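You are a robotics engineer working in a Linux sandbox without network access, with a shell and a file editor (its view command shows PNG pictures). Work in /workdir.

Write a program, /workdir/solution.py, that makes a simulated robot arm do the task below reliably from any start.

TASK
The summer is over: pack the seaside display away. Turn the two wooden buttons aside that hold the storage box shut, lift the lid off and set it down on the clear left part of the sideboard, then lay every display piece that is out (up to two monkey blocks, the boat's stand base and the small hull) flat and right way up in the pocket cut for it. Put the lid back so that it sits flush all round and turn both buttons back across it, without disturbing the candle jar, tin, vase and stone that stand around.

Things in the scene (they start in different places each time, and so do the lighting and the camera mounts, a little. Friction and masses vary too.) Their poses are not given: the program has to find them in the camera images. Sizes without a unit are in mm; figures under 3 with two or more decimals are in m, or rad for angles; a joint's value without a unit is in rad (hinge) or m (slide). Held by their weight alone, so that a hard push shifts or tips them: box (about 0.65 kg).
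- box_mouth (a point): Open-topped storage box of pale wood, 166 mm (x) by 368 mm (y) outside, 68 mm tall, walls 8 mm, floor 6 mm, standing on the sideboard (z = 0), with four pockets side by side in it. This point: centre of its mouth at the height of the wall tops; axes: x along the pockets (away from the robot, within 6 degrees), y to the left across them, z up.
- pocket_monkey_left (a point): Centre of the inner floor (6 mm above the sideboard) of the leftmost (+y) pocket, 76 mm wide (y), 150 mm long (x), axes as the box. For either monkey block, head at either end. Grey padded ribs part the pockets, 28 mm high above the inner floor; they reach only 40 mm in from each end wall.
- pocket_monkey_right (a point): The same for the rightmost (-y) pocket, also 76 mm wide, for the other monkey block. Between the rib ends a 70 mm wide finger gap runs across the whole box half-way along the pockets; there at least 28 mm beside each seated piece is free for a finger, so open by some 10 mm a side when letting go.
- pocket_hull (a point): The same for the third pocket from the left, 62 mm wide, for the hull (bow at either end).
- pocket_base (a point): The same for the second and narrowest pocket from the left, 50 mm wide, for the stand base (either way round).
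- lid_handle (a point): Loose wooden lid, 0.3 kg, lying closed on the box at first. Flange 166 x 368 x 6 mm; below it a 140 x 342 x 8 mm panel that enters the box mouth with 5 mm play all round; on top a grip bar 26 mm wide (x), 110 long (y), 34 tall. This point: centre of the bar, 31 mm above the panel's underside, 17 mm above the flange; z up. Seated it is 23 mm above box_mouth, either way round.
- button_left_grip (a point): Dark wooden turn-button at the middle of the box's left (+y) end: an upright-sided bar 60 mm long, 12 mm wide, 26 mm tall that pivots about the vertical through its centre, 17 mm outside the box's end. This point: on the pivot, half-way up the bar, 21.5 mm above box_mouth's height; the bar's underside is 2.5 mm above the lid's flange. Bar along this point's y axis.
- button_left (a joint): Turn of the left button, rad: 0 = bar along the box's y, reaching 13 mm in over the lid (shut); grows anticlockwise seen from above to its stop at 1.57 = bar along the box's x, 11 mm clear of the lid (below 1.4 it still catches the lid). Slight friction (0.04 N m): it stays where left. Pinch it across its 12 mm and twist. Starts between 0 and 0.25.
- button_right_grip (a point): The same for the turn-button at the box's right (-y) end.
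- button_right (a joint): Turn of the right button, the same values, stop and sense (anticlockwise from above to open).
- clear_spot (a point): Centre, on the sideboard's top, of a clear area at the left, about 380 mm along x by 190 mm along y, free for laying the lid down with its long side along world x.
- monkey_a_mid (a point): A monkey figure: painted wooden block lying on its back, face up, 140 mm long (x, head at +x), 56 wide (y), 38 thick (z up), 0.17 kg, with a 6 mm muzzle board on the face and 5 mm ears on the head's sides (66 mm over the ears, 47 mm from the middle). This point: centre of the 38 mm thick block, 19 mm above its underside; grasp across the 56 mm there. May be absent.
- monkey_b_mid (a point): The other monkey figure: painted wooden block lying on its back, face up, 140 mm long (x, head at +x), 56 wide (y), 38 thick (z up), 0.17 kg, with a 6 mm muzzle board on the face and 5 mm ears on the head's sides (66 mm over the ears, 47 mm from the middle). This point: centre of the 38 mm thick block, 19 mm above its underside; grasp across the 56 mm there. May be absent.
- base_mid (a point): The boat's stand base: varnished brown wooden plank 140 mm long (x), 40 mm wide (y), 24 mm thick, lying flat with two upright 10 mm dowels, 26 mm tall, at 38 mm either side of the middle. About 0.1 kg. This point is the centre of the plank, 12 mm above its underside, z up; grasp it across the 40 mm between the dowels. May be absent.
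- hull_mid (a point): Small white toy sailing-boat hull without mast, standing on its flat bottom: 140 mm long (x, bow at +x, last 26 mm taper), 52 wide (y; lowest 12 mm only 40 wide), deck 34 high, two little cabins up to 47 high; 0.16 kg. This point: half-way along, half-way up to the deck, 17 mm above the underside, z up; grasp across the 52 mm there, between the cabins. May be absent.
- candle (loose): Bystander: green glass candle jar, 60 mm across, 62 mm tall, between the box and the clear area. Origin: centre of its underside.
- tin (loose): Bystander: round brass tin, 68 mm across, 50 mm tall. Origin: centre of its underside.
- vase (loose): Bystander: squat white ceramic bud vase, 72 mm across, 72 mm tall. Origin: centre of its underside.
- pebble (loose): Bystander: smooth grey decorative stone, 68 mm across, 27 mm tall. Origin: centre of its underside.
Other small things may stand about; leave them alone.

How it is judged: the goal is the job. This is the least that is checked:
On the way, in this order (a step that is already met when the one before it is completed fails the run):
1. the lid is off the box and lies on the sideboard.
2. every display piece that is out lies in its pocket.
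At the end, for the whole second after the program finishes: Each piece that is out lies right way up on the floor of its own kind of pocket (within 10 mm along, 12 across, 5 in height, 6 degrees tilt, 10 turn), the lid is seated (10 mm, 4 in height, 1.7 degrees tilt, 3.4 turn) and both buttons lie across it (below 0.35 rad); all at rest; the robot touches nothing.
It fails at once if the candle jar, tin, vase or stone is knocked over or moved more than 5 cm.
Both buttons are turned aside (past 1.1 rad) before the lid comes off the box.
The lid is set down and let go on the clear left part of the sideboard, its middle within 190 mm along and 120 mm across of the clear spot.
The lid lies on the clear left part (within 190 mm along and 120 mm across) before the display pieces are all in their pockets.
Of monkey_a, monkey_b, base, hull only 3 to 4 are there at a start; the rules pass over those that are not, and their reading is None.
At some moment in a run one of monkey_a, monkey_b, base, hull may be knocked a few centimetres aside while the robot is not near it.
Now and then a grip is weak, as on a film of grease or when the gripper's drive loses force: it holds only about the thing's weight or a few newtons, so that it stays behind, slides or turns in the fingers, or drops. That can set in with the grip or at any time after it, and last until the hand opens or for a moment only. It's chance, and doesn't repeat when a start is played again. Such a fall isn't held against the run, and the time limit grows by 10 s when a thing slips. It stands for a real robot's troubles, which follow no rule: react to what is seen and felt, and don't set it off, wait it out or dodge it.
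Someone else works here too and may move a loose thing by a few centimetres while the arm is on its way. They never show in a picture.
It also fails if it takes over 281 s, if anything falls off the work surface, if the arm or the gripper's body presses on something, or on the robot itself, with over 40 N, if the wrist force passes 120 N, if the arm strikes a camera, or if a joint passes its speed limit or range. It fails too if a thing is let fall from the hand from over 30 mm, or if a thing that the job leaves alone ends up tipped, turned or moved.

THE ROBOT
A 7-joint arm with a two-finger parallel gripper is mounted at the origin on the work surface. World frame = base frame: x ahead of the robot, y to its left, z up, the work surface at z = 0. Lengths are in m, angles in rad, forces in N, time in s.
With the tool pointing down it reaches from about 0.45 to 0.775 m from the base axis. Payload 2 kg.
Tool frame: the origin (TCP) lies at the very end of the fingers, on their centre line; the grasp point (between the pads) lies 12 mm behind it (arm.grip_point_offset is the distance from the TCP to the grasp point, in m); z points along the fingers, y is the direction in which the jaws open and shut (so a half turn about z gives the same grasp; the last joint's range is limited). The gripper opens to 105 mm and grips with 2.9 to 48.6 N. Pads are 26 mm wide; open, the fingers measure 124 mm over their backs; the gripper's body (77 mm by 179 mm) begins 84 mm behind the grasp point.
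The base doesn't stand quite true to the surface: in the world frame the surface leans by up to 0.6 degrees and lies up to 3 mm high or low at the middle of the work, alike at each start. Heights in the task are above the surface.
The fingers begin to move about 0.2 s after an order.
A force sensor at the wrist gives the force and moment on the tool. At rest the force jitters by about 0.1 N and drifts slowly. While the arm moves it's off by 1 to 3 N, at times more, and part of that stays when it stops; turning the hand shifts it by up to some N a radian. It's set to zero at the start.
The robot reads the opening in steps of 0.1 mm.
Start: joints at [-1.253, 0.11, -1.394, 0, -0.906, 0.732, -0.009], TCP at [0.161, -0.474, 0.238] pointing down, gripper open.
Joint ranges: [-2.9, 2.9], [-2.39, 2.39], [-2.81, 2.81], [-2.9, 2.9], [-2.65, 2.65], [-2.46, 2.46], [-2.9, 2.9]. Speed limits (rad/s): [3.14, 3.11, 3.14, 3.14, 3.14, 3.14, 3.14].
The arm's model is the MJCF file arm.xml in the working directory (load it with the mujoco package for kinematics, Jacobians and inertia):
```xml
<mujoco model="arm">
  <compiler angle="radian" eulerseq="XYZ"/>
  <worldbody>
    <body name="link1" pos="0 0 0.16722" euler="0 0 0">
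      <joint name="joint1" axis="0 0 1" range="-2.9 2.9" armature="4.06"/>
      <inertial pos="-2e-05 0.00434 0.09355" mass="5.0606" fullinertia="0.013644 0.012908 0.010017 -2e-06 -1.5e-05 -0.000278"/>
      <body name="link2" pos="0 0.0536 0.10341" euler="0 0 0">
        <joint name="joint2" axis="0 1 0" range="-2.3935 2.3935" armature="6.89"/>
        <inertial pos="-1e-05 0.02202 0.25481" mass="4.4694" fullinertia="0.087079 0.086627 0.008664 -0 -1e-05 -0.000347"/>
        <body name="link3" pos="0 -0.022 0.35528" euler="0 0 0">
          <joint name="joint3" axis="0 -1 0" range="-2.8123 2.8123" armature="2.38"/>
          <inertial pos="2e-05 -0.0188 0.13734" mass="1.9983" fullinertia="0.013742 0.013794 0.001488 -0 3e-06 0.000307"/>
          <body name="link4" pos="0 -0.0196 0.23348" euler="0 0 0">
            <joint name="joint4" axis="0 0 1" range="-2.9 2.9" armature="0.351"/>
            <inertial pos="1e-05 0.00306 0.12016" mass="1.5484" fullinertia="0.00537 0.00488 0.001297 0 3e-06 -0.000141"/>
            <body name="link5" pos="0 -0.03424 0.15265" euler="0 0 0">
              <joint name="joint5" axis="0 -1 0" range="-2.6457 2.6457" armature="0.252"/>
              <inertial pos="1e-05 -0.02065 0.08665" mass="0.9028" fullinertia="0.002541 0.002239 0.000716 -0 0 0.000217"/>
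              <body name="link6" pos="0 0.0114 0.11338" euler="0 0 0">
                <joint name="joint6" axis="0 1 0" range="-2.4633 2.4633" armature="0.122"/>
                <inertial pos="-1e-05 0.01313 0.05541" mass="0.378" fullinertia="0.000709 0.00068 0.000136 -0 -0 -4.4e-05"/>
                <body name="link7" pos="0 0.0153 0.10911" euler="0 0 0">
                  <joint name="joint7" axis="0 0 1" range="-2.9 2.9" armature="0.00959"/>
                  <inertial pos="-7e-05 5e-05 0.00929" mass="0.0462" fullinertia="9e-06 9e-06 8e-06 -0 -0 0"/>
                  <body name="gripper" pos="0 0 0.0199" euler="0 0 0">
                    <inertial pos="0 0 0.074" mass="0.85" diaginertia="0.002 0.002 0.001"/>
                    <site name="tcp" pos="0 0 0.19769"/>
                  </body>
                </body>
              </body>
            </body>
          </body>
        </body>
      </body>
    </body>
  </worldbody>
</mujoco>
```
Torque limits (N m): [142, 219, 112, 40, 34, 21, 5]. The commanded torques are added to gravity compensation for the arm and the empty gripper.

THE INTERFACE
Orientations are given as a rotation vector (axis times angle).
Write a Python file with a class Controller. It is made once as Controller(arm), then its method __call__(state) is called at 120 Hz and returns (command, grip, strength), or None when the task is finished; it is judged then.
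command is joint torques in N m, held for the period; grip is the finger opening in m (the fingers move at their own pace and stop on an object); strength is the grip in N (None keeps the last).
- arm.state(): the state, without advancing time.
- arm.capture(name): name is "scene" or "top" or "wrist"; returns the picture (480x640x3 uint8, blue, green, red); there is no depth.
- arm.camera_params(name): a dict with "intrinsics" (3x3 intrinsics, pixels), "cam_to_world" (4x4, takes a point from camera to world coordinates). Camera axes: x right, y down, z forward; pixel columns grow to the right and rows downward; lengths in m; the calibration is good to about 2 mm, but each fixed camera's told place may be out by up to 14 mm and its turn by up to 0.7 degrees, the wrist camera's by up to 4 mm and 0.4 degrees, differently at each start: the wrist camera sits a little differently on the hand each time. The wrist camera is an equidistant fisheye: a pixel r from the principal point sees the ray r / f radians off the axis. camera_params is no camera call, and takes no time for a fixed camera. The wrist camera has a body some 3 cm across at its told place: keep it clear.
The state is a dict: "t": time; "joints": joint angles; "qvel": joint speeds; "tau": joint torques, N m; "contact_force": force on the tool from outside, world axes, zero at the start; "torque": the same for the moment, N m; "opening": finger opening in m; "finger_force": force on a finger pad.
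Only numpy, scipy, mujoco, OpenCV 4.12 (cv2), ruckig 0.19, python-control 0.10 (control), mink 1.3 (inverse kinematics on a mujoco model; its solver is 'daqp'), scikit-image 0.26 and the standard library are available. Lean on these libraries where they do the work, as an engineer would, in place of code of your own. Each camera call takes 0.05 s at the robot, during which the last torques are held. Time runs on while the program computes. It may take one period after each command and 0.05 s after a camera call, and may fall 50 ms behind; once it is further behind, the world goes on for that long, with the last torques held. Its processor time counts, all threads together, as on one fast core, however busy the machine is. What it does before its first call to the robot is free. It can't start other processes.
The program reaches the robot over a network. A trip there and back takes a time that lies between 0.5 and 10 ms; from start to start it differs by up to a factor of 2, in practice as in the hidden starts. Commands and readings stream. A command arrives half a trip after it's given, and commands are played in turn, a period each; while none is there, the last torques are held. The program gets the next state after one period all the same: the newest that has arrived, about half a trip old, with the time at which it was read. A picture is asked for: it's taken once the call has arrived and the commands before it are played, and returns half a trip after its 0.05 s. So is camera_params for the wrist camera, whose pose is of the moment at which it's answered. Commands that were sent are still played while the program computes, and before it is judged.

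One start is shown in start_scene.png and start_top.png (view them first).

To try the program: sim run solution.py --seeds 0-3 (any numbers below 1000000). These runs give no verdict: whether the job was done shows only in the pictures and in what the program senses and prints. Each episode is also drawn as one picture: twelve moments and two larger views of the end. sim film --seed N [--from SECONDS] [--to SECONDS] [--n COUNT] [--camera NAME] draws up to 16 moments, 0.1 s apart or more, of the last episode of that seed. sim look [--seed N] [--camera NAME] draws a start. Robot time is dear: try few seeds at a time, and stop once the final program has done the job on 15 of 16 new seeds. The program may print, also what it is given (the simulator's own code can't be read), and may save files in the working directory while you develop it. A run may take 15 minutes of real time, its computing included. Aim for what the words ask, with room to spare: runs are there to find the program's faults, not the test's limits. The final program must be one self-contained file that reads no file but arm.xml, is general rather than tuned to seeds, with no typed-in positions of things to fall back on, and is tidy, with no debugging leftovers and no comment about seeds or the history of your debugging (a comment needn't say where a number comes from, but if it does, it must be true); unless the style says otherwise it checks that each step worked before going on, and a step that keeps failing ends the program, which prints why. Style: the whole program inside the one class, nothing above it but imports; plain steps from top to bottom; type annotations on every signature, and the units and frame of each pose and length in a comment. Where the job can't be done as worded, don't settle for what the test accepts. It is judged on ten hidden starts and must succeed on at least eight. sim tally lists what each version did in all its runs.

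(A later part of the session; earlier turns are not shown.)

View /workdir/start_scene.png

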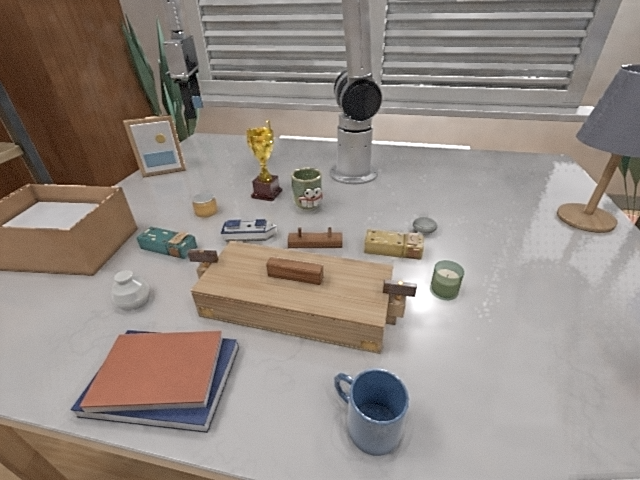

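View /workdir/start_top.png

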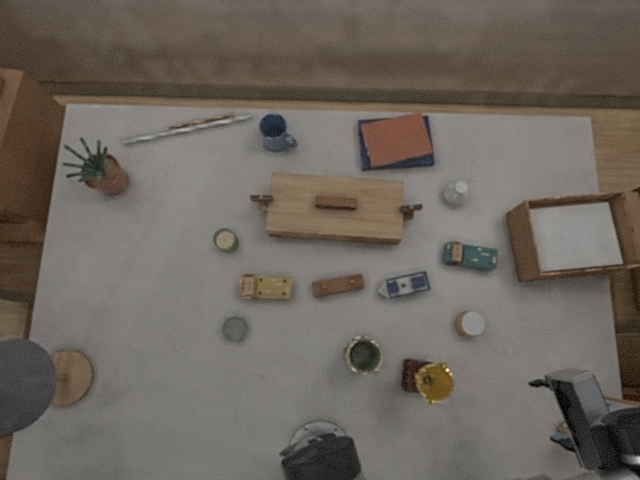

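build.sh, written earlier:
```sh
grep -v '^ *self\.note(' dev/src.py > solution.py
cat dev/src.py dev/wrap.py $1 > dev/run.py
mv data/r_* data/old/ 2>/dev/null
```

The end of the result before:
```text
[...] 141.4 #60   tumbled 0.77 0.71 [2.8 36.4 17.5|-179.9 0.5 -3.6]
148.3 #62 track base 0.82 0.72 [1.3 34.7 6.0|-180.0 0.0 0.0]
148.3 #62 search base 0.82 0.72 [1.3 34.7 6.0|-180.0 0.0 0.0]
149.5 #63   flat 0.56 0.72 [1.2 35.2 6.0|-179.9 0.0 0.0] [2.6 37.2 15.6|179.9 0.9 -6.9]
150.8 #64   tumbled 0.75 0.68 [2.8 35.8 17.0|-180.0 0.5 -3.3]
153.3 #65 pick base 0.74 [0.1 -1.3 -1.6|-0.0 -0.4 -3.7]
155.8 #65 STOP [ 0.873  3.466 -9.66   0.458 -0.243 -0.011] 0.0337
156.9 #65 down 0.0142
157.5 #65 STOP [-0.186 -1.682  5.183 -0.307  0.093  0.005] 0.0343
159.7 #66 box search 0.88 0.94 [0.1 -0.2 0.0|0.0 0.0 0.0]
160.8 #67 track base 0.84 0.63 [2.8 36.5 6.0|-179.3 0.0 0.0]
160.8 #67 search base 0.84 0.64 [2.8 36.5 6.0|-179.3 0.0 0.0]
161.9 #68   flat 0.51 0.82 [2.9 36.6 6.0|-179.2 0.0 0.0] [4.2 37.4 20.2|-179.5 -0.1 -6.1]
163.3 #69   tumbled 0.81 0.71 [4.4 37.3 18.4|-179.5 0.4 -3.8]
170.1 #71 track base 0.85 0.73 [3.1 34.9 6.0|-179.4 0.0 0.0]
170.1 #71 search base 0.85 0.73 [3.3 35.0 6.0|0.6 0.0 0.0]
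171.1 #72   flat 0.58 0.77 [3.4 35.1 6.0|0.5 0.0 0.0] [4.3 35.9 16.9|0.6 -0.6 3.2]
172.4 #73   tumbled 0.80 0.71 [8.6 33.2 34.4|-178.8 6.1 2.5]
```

```bash
cd /workdir && sh dev/build.sh && wc solution.py && cat solution.py | sed -n 1,420p
```

```bash
cd /workdir && cat solution.py | sed -n 420,760p
```

```bash
cd /workdir && cat solution.py | sed -n 760,1100p; sim tally
```

```text
 1023  7834 63805 solution.py
import itertools
from collections.abc import Generator
from types import SimpleNamespace
from typing import Any

import cv2
import mink
import mujoco
import numpy as np
import ruckig
from scipy.optimize import least_squares
from scipy.spatial.transform import Rotation


class Controller:
    """Packs the seaside display away; `job` lists the steps.

    Lengths are in m, angles in rad, forces in N and times in s unless a comment says otherwise.
    A pose is a 4x4 matrix that takes points from a thing's own frame to the frame named:
      world:  the robot's base frame.
      box:    origin at the centre of its underside, x along the pockets, y to the left, z up.
      thing:  (lid, piece, button) origin at the centre of its underside, x along it, z up.
      hand:   origin at the TCP, x towards the wrist camera, y along the jaws, z up the fingers.
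      camera: x right, y down, z forward.
    A sighting has a `score` (how well the colours agree) and a `quality` (share of the outline found), 1 at best.
    Steps that take time are generators: each `yield` lets one control period pass.
    """

    PERIOD = 1 / 120  # s
    HAND_IN_TOOL = np.diag([-1.0, 1.0, -1.0, 1.0])  # pose of the hand in the tool frame
    DRY_FRICTION = np.array([8.0, 11.8, 6.4, 2.0, 1.6, 1.17, 0.245])  # N m, per joint
    VISCOUS_FRICTION = np.array([7.5, 10.0, 6.5, 1.0, 0.7, 0.6, 0.225])  # N m s/rad, per joint
    TORQUE_LIMIT = np.array([142.0, 219.0, 112.0, 40.0, 34.0, 21.0, 5.0])  # N m, per joint
    BRACKET_LIP = np.array([0.0, -0.001, 0.054, 1.0])  # m, told wrist camera frame; it hides the rows below it
    PAD_CENTRE = 0.012  # m, hand frame: z of the grasp point
    TRAVEL_HEIGHT = 0.14  # m above the sideboard: the empty TCP clears the lid's bar and the buttons

    POCKETS = {"left": 0.117, "base": 0.040, "hull": -0.034, "right": -0.117}  # m, box frame: y of their centres
    BUTTONS = {"left": 0.201, "right": -0.201}  # m, box frame: y of their pivots
    BUTTON_OPEN, BUTTON_SHUT = 1.53, 0.05  # rad, each a little short of the end of its travel
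    FLOOR_HEIGHT, LID_HEIGHT, BUTTON_HEIGHT = 0.006, 0.060, 0.0765  # m, box frame: z of what rests there

    # How far a pose may be off before an edge fit: x, y, z in m and three turns in rad, thing frame.
    FREE = (0.01, 0.01, 0.008, 0.08, 0.08, 0.08)
    FLAT = (0.01, 0.01, 0.0, 0.0, 0.0, 0.05)

    # Bounds on hue (degrees) and least saturation of each paint, with the sideboard as white.
    PAINTS = {"wood": (15, 43, 0.16), "brown": (14, 29, 0.25), "yellow": (36.5, 60, 0.26),
              "teal": (140, 203, 0.12), "blue": (205, 260, 0.16)}
    COLOURS = (*PAINTS, "dark", "white")

    # ------------------------------------------------------------------ interface

    def __init__(self, arm: Any) -> None:
        self.describe_things()
        self.random = np.random.default_rng(0)
        self.mount_error = None  # pose of the true wrist camera in the told one's frame
        self.white = {}  # the sideboard's colour (blue, green, red) in each camera
        self.latest_view = None
        self.held = None  # the thing in the fingers

        self.robot = mujoco.MjModel.from_xml_path("arm.xml")
        self.robot.opt.gravity[:] = 0  # the robot compensates for gravity itself
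        self.data = mujoco.MjData(self.robot)
        self.joints = mink.Configuration(self.robot)
        self.tool_task = mink.FrameTask("tcp", "site", position_cost=1.0, orientation_cost=0.5)
        self.posture_task = mink.PostureTask(self.robot, 1e-3 * np.array([0, 1, 1, 5, 1, 1, 0]))
        self.joint_limits = [mink.ConfigurationLimit(self.robot, min_distance_from_limits=0.05),
                             mink.VelocityLimit(self.robot, {f"joint{number}": 2.2 for number in range(1, 8)})]
        self.planner = ruckig.Ruckig(6, self.PERIOD)
        self.path, self.step = ruckig.InputParameter(6), ruckig.OutputParameter(6)
        self.path.synchronization = ruckig.Synchronization.Phase

        self.arm, self.state = arm, arm.state()
        self.joints.update(self.state["joints"])
        self.posture_task.set_target(self.state["joints"])
        self.path.current_position = self.coordinates(self.hand())
        self.joint_speed, self.integral = np.zeros(7), np.zeros(7)  # rad/s, N m
        self.load = np.zeros(6)  # N and N m, world axes: smoothed force and moment on the tool
        self.grip, self.strength, self.resting = 0.1, 25.0, False  # m of opening, N
        self.steps = self.job()

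    def __call__(self, state: dict[str, Any]) -> tuple[np.ndarray, float, float] | None:
        self.state = state
        self.load += 0.4 * (np.concatenate([state["contact_force"], state["torque"]]) - self.load)
        try:
            next(self.steps)
        except StopIteration:
            print(f"Packed away and buttoned shut after {state['t']:.0f} s.")
            return None
        except RuntimeError as trouble:
            print(f"Gave up after {state['t']:.0f} s: {trouble}.")
            return None
        return self.servo(), self.grip, self.strength

    # ------------------------------------------------------------------ the job

    def job(self) -> Generator[None, None, None]:
        """The whole task, step by step."""
        top = yield from self.capture("top")
        yield from self.calibrate(top)
        self.lid.home = self.find_clear_spot(top)  # world
        pieces = self.find_pieces(top)

        for side in ("right", "left"):
            yield from self.turn_button(side, self.BUTTON_OPEN)
        yield from self.transfer(self.lid, "sideboard")

        waiting = list(pieces)
        for _ in range(3):
            while waiting:
                piece = waiting.pop(self.next_piece(waiting))
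                yield from self.transfer(piece, piece.pocket)
            waiting = yield from self.inspect_box(pieces)
            if not waiting:
                break
        else:
            raise RuntimeError("the pieces do not stay in their pockets")

        yield from self.transfer(self.lid, "box")
        for side in ("right", "left"):
            yield from self.turn_button(side, self.BUTTON_SHUT)

    def calibrate(self, top: SimpleNamespace) -> Generator[None, None, None]:
        """Find the closed box, and by it the sideboard's plane and the true poses of the wrist and top cameras."""
        seen, score, _ = self.search(self.closed_box, [top])  # box in the world, as the top camera has it
        if score < 0.3:
            raise RuntimeError("the box is not to be seen")
        self.box.pose = seen = self.alike(seen, np.eye(4))

        yield from self.move(self.pose(z=0.06) @ self.hand_goal())  # m up, world: over anything tall on the way
        views = []
        for x, y, z, tilt, yaw in ((-0.09, 0, 0.26, 0, 0), (0, -0.06, 0.25, 0.3, np.pi / 2),
                                   (-0.06, 0.10, 0.15, 0, 0), (0, 0.06, 0.25, -0.3, -np.pi / 2)):
            # The TCP (m, box frame), the hand's tilt about the box's x and its turn about its own z (rad).
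            yield from self.move(self.box.pose @ self.pose(x, y, z, rx=tilt) @ self.pose(rz=yaw))
            views.append((yield from self.capture()))
            if len(views) == 1:
                self.box.pose = self.alike(self.search(self.closed_box, views, seen)[0], seen)
        self.box.pose, quality, self.mount_error = self.fit(
            self.closed_box, views, self.box.pose, (0.01, 0.01, 0.004, 0.004, 0.004, 0.03),  # m, rad; box frame
            mount_spread=(0.002, 0.002, 0.002, 0.004, 0.004, 0.004), reach=10)  # m, rad; camera frame
        if quality < 0.5:
            raise RuntimeError("the wrist camera could not be calibrated on the box")
        self.lid.pose = self.target(self.lid, "box")
        top.pose = self.box.pose @ np.linalg.inv(seen) @ top.pose  # world

    def find_clear_spot(self, top: SimpleNamespace) -> np.ndarray:
        """Pose (world) for the lid: long side along x, on bare sideboard, just left of what stands by the box."""
        cell = 0.005  # m
        x, y = np.meshgrid(np.arange(0.0, 1.0, cell), np.arange(-0.2, 0.9, cell), indexing="ij")  # m, world
        normal, origin = self.box.pose[:3, 2], self.box.pose[:3, 3]  # the sideboard's plane in the world
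        z = origin[2] - ((x - origin[0]) * normal[0] + (y - origin[1]) * normal[1]) / normal[2]  # m, world
        hsv = self.sample(top, cv2.GaussianBlur(top.hsv, (0, 0), 1.0), np.dstack([x, y, z]))
        contrast = np.abs(hsv[..., 2] - cv2.GaussianBlur(hsv[..., 2], (0, 0), 4))
        bare = (hsv[..., 1] < 0.14) & (contrast < 0.08)
        room = cv2.distanceTransform(bare.astype(np.uint8), cv2.DIST_L2, 5) * cell  # m to the nearest thing
        room = cv2.erode(room, np.ones((round(0.368 / cell), round(0.166 / cell))))  # m from the lid's rim to it
        reach = np.hypot(x, y)  # m from the base axis
        cost = np.abs(reach - 0.64) + y + 10 * np.clip(0.05 - room, 0, None)  # m: mid-reach, near the box, roomy
        cost[(y < origin[1] + 0.3) | (reach > 0.75) | (x < 0.35)] = np.inf
        best = np.unravel_index(cost.argmin(), cost.shape)
        if room[best] < 0.01:
            raise RuntimeError("there is no clear area for the lid")
        return self.raised(self.pose(x[best], y[best], z[best]), 0.0)

    def find_pieces(self, top: SimpleNamespace) -> list[SimpleNamespace]:
        """The pieces that are out, each with its rough pose (world) and the pocket it goes in."""
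        pieces = []
        for piece in self.pieces:
            pose, score, quality = self.search(piece, [top])  # world
            if score > 0.2 and score + quality > 1.05:
                piece.pose = piece.home = pose
                pieces.append(piece)
        if len(pieces) < 3:
            raise RuntimeError("fewer than three display pieces are to be seen")
        monkeys = [piece for piece in pieces if "monkey" in piece.name]
        across = [self.in_box(monkey.pose)[1, 3] for monkey in monkeys]  # m, box frame: y
        parting = np.mean(across) if len(monkeys) == 2 else 0.0  # m, box frame: y
        for monkey, y in zip(monkeys, across):
            monkey.pocket = "left" if y > parting else "right"
        return pieces

    def next_piece(self, waiting: list[SimpleNamespace]) -> int:
        """Index of the piece whose way to its pocket passes over the fewest others."""
        across = np.array([self.in_box(piece.pose)[1, 3] for piece in waiting])  # m, box frame: y
        lanes = np.array([self.POCKETS[piece.pocket] for piece in waiting])  # m, box frame: y
        way = np.abs(across - lanes)  # m
        passed = np.abs(across - (across + lanes)[:, None] / 2) < way[:, None] / 2 + 0.09
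        return int(np.argmin(passed.sum(1) + way))

    def turn_button(self, side: str, wanted: float) -> Generator[None, None, None]:
        """Pinch a button and twist it until the camera sees it at the wanted turn (rad)."""
        mount = self.pose(y=self.BUTTONS[side], z=self.BUTTON_HEIGHT, rz=-np.pi / 2)  # button at turn 0, box frame
        turn = self.BUTTON_SHUT if wanted == self.BUTTON_OPEN else self.BUTTON_OPEN  # rad, last known
        for tries_left in range(5, -1, -1):
            lookout = self.box.pose @ mount @ self.pose(rz=turn) @ self.pose(x=-0.085, z=0.085)  # hand in the world
            yield from self.travel(lookout)
            view = yield from self.capture()
            self.follow_box(self.closed_box, [view])
            pivot = self.box.pose @ mount  # world
            starts = np.array([pivot @ self.pose(rz=angle) for angle in np.linspace(0, 1.6, 17)])  # world
            likely = starts[np.argsort(-self.agreement(self.button, [view], starts))[:3]]
            fits = [self.fit(self.button, [view], start, (0.002, 0.002, *self.FLAT[2:]), reach=5) for start in likely]
            bar, quality, _ = fits[np.argmax([fit[1] for fit in fits])]  # button in the world
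            if quality < 0.55:
                yield from self.locate_box(self.closed_box)
                continue
            turn = self.yaw(np.linalg.inv(pivot) @ bar)
            if abs(turn - wanted) < 0.08:
                return
            if not tries_left:
                break
            pinch = bar @ self.pose(z=0.008)  # hand in the world, the fingertips 8 mm up the bar
            self.grip, self.strength = 0.034, 25.0  # m, N
            yield from self.move(pinch @ self.pose(z=0.035), press=6.0)
            if (yield from self.move(pinch, speed=0.05, press=5.0)) and (yield from self.close(0.012)):
                yield from self.move(pinch @ self.pose(rz=wanted - turn))
                yield from self.settle()
                turn = wanted
            yield from self.open(0.030)
        raise RuntimeError(f"the {side} button will not turn")

    def transfer(self, thing: SimpleNamespace, place: str) -> Generator[None, None, None]:
        """Bring a thing to a place ("sideboard", "box" or a pocket) and see that it lies there."""
        must_handle = place == "sideboard"  # the lid is to be set down there, not just to end up there
        thing.blocked = False
        for tries_left in range(7, -1, -1):
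            views = yield from self.locate(thing)
            if not must_handle and self.lies_at(thing, place):
                return
            if not tries_left or not (yield from self.pick(thing, views)):
                continue
            if (yield from self.deliver(thing, place)):
                must_handle = False
            elif thing is not self.lid or (place == "box" and self.distance(thing.pose, self.box.pose) > 0.3):
                yield from self.locate_box(self.box)  # it may have been pushed; a lid near it would hide it
        raise RuntimeError(f"the {thing.name} could not be brought to its place")

    def inspect_box(self, pieces: list[SimpleNamespace]) -> Generator[None, None, list[SimpleNamespace]]:
        """Look into the box; returns the pieces that do not lie in their pockets."""
        view = yield from self.locate_box(self.box)
        astray = []
        for piece in pieces:
            start = self.alike(self.target(piece, piece.pocket), piece.pose)  # world
            piece.pose, quality, _ = self.fit(piece, [view], start, self.FLAT)
            if quality < 0.55 or not self.lies_at(piece, piece.pocket):
                astray.append(piece)
        return astray

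    # ------------------------------------------------------------------ finding one thing

    def locate(self, thing: SimpleNamespace) -> Generator[None, None, list[SimpleNamespace]]:
        """Update a thing's pose (world) from pictures taken above its last known one; returns those pictures."""
        for attempt in range(6):
            lookout = self.lookout(thing)  # hand in the world
            yield from self.travel(lookout)
            views = [(yield from self.capture())]
            pose, quality, _ = self.fit(thing, views, self.levelled(thing, thing.pose), self.FLAT)  # world
            score = self.agreement(thing, views, pose[None])[0]
            if quality < 0.75 or score < 0.3:
                pose, score, quality = self.search(thing, views, thing.pose)

            # If the picture shows little of it, look from higher up; if it shows only a part, aim afresh.
            if score < 0.25 or score + quality < 0.7:
                yield from self.travel(lookout @ self.pose(x=-0.02, z=0.13))  # m, hand frame
                pose, score, quality = self.search(thing, [(yield from self.capture())], thing.pose, tumbled=True)
                if score > 0.2:
                    thing.pose = self.levelled(thing, pose)
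                continue
            if attempt < 3 and not self.in_sight(thing, views[0], pose):
                thing.pose = pose
                continue

            # A second picture from the side tells whether it lies flat.
            inward = np.sign((np.linalg.inv(lookout) @ self.box.pose)[1, 3])
            yield from self.travel(lookout @ self.pose(y=0.09 * inward))  # m, hand frame
            views.append((yield from self.capture()))
            if thing is not self.lid and self.over_box(pose) and not self.follow_box(self.box, views):
                yield from self.locate_box(self.box)
            thing.pose, flat_quality, _ = self.fit(thing, views, self.levelled(thing, pose), self.FLAT, reach=3)
            pose, quality, _ = self.fit(thing, views, thing.pose, self.FREE, reach=5)
            thing.flat = flat_quality > 0.65 and (self.rests_flat(thing, pose) or flat_quality > quality - 0.03)
            if thing.flat:
                return views

            # It seems to lie askew: look from the other side too and let it take any pose.
            yield from self.travel(lookout @ self.pose(y=-0.07 * inward, z=0.04))  # m, hand frame
            views.append((yield from self.capture()))
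            pose, score, quality = self.search(thing, views, pose, tumbled=True)
            if score > 0.3 and quality > 0.55:
                thing.flat = self.rests_flat(thing, pose)
                thing.pose = self.levelled(thing, pose) if thing.flat else pose
                return views
        raise RuntimeError(f"the {thing.name} is not to be found")

    def locate_box(self, shape: SimpleNamespace) -> Generator[None, None, SimpleNamespace]:
        """Update the box's pose (world) from a picture above it, given its open or closed shape; returns that."""
        for _ in range(4):
            yield from self.travel(self.box.pose @ self.pose(x=-0.11, z=0.23))  # m, box frame
            view = yield from self.capture()
            pose, score, quality = self.search(shape, [view], self.box.pose)  # world
            if score > 0.3:
                self.box.pose = self.alike(pose, self.box.pose)
            if score > 0.5 and quality > 0.6:
                return view
        raise RuntimeError("the box is not to be found")

    def follow_box(self, shape: SimpleNamespace, views: list[SimpleNamespace]) -> bool:
        """Update the box's pose (world) from pictures that show some of it; False if it is not where it was."""
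        pose, quality, _ = self.fit(shape, views, self.box.pose, self.FLAT)  # world
        found = quality > 0.55 and self.agreement(shape, views, pose[None], unseen=1.0)[0] > 0.55
        if found:
            self.box.pose = pose
        return found

    # ------------------------------------------------------------------ handling one thing

    def pick(self, thing: SimpleNamespace, views: list[SimpleNamespace]) -> Generator[None, None, bool]:
        """Grasp a located thing across its middle, after a last look that it is still there."""
        if self.in_box(thing.pose)[2, 2] < 0.5:
            raise RuntimeError(f"the {thing.name} has fallen over")
        play = 0.012 if thing.flat and thing is not self.lid else 0.024  # m of opening beyond its width
        self.grip, self.strength = thing.width + play, 35.0
        hover = 0.1 if thing is self.lid else 0.075  # m, hand frame: z from which its end shows
        yield from self.travel(self.grasp(thing) @ self.pose(z=hover))
        view = yield from self.capture()
        pose, _, _ = self.fit(thing, [*views, view], thing.pose, self.FLAT if thing.flat else self.FREE, reach=5)
        if self.edges_found(thing, [view], pose) < 0.55:
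            return False

        thing.pose = pose  # world
        grasp = self.grasp(thing)  # hand in the world
        yield from self.move(grasp, speed=0.05, press=4.0)
        if self.distance(self.hand(), grasp) > 0.008:  # m: a finger has landed on something
            if thing.blocked and thing.flat and thing is not self.lid and not self.over_box(pose):
                yield from self.drag_clear(thing, views[0])
            thing.blocked = True
            return False
        if not (yield from self.close(thing.width)):
            yield from self.open(thing.width + play)
            return False

        # The jaws centre the thing and square it up; its pitch and its place along the pads stay as they were.
        before = np.linalg.inv(self.hand()) @ pose  # thing in the hand frame
        after = self.pose(x=before[0, 3], z=before[2, 3], ry=np.arctan2(before[0, 2], before[2, 2]))  # the same
        thing.in_hand = thing.as_gripped = self.alike(after, before)
        self.held = thing
        return True

    def drag_clear(self, thing: SimpleNamespace, view: SimpleNamespace) -> Generator[None, None, None]:
        """Slide a piece away from whatever leaves no room for a finger beside it, with the fingertips on its top."""
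        x, y = np.meshgrid(np.arange(-0.02, 0.02, 0.001), np.arange(0.004, 0.035, 0.001))  # m, from its side's middle
        clutter = []
        for side in (1, -1):
            points = np.dstack([x, side * (y + thing.width / 2), np.full_like(x, thing.top)])  # m, thing frame
            hsv = self.sample(view, view.hsv, points @ thing.pose[:3, :3].T + thing.pose[:3, 3])
            clutter.append(2 * hsv[..., 1].mean() + hsv[..., 2].std() + abs(1 - hsv[..., 2].mean()) / 2)
        stride = 0.006 * thing.pose[:3, 1] * (-1 if clutter[0] > clutter[1] else 1)  # m, world

        touch = self.raised(self.grasp(thing), thing.top)  # hand in the world
        yield from self.travel(touch @ self.pose(z=0.065))  # m, hand frame
        yield from self.close(0.0)
        yield from self.move(touch @ self.pose(z=0.008), speed=0.05, press=4.0)
        unloaded = self.load[2]  # N
        for _ in range(6):
            pressure = self.load[2] - unloaded  # N
            if pressure < 3.0:
                yield from self.move(self.hand_goal() @ self.pose(z=-0.012), speed=0.008, press=4.0 - pressure)
            if self.height(self.hand()) < thing.top - 0.003:
                return
            yield from self.move(self.pose(*stride) @ self.hand_goal(), speed=0.03)

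    def deliver(self, thing: SimpleNamespace, place: str) -> Generator[None, None, bool]:
        """Carry the held thing to its place and let go; False if it was lost or had to be put down elsewhere."""
        origin = thing.pose  # thing in the world
        x, y = self.in_box(origin)[:2, 3]  # m, box frame
        from_front = thing is not self.lid and (x < -0.12 or (x < 0.05 and abs(y) > 0.29))
        clear = 0.085 if from_front else 0.125  # m above the sideboard: over the walls, or over the buttons too
        if from_front and thing.flat:
            thing.home = origin

        lifted = self.pose(z=max(clear - self.height(origin), 0.05)) @ origin  # thing in the world
        steady = (yield from self.carry(lifted, speed=0.15)) and (yield from self.check_hold(thing, 0.006))

        # A piece goes round the buttons and is lined up before its pocket, so that it crosses the wall end on.
        if steady and from_front and x > -0.15:
            steady = yield from self.carry(self.along_box(self.raised(origin, clear), -0.15 - x))
        if steady and from_front:
            lined_up = self.along_box(self.raised(self.target(thing, place), clear), -0.17)  # thing in the world
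            steady = (yield from self.carry(lined_up)) and (yield from self.check_hold(thing, 0.011))
            clear += 2 * self.distance(thing.in_hand, thing.as_gripped)  # if it has slid, it may droop as well

        for _ in range(2):
            steady = steady and (yield from self.carry(self.raised(self.target(thing, place), clear)))
            steady = steady and (yield from self.check_hold(thing, 0.011))
            if steady and (thing is self.lid or self.follow_box(self.box, [self.latest_view])):
                goal = self.target(thing, place)  # thing in the world
                yield from self.carry(self.raised(goal, clear))
                if (yield from self.lower(thing, goal, 0.005 if place == "box" else 0.015)):
                    yield from self.let_go(thing, goal)
                    return True

        # A thing that sits well in the fingers goes back to free space; any other goes straight down.
        if steady and (yield from self.carry(self.raised(self.hand() @ thing.in_hand, 0.135))):
            if (yield from self.check_hold(thing, 0.011)):
                yield from self.carry(self.raised(self.reachable(thing, thing.home), 0.135))  # m above the sideboard
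        yield from self.put_down(thing)
        return False

    def check_hold(self, thing: SimpleNamespace, allowed: float) -> Generator[None, None, bool]:
        """See how the thing sits in the fingers; False if it is gone or has slid by more than `allowed` (m)."""
        if not self.holding():
            return False
        view = yield from self.capture()
        expected = view.hand @ thing.as_gripped  # thing in the world
        along = 0.0003 if thing is self.lid else 0.003  # m, thing frame: x; the lid's ends are out of sight
        pose, quality, _ = self.fit(thing, [view], expected, (along, 0.001, 0.005, 0.005, 0.05, 0.01))  # world
        slip = np.linalg.inv(expected) @ pose  # thing in the frame it had when gripped
        slid = max(2 * abs(slip[0, 3]), -slip[2, 3], slip[2, 3] - 0.002, 0.07 * abs(slip[2, 0]))  # m, weighted
```

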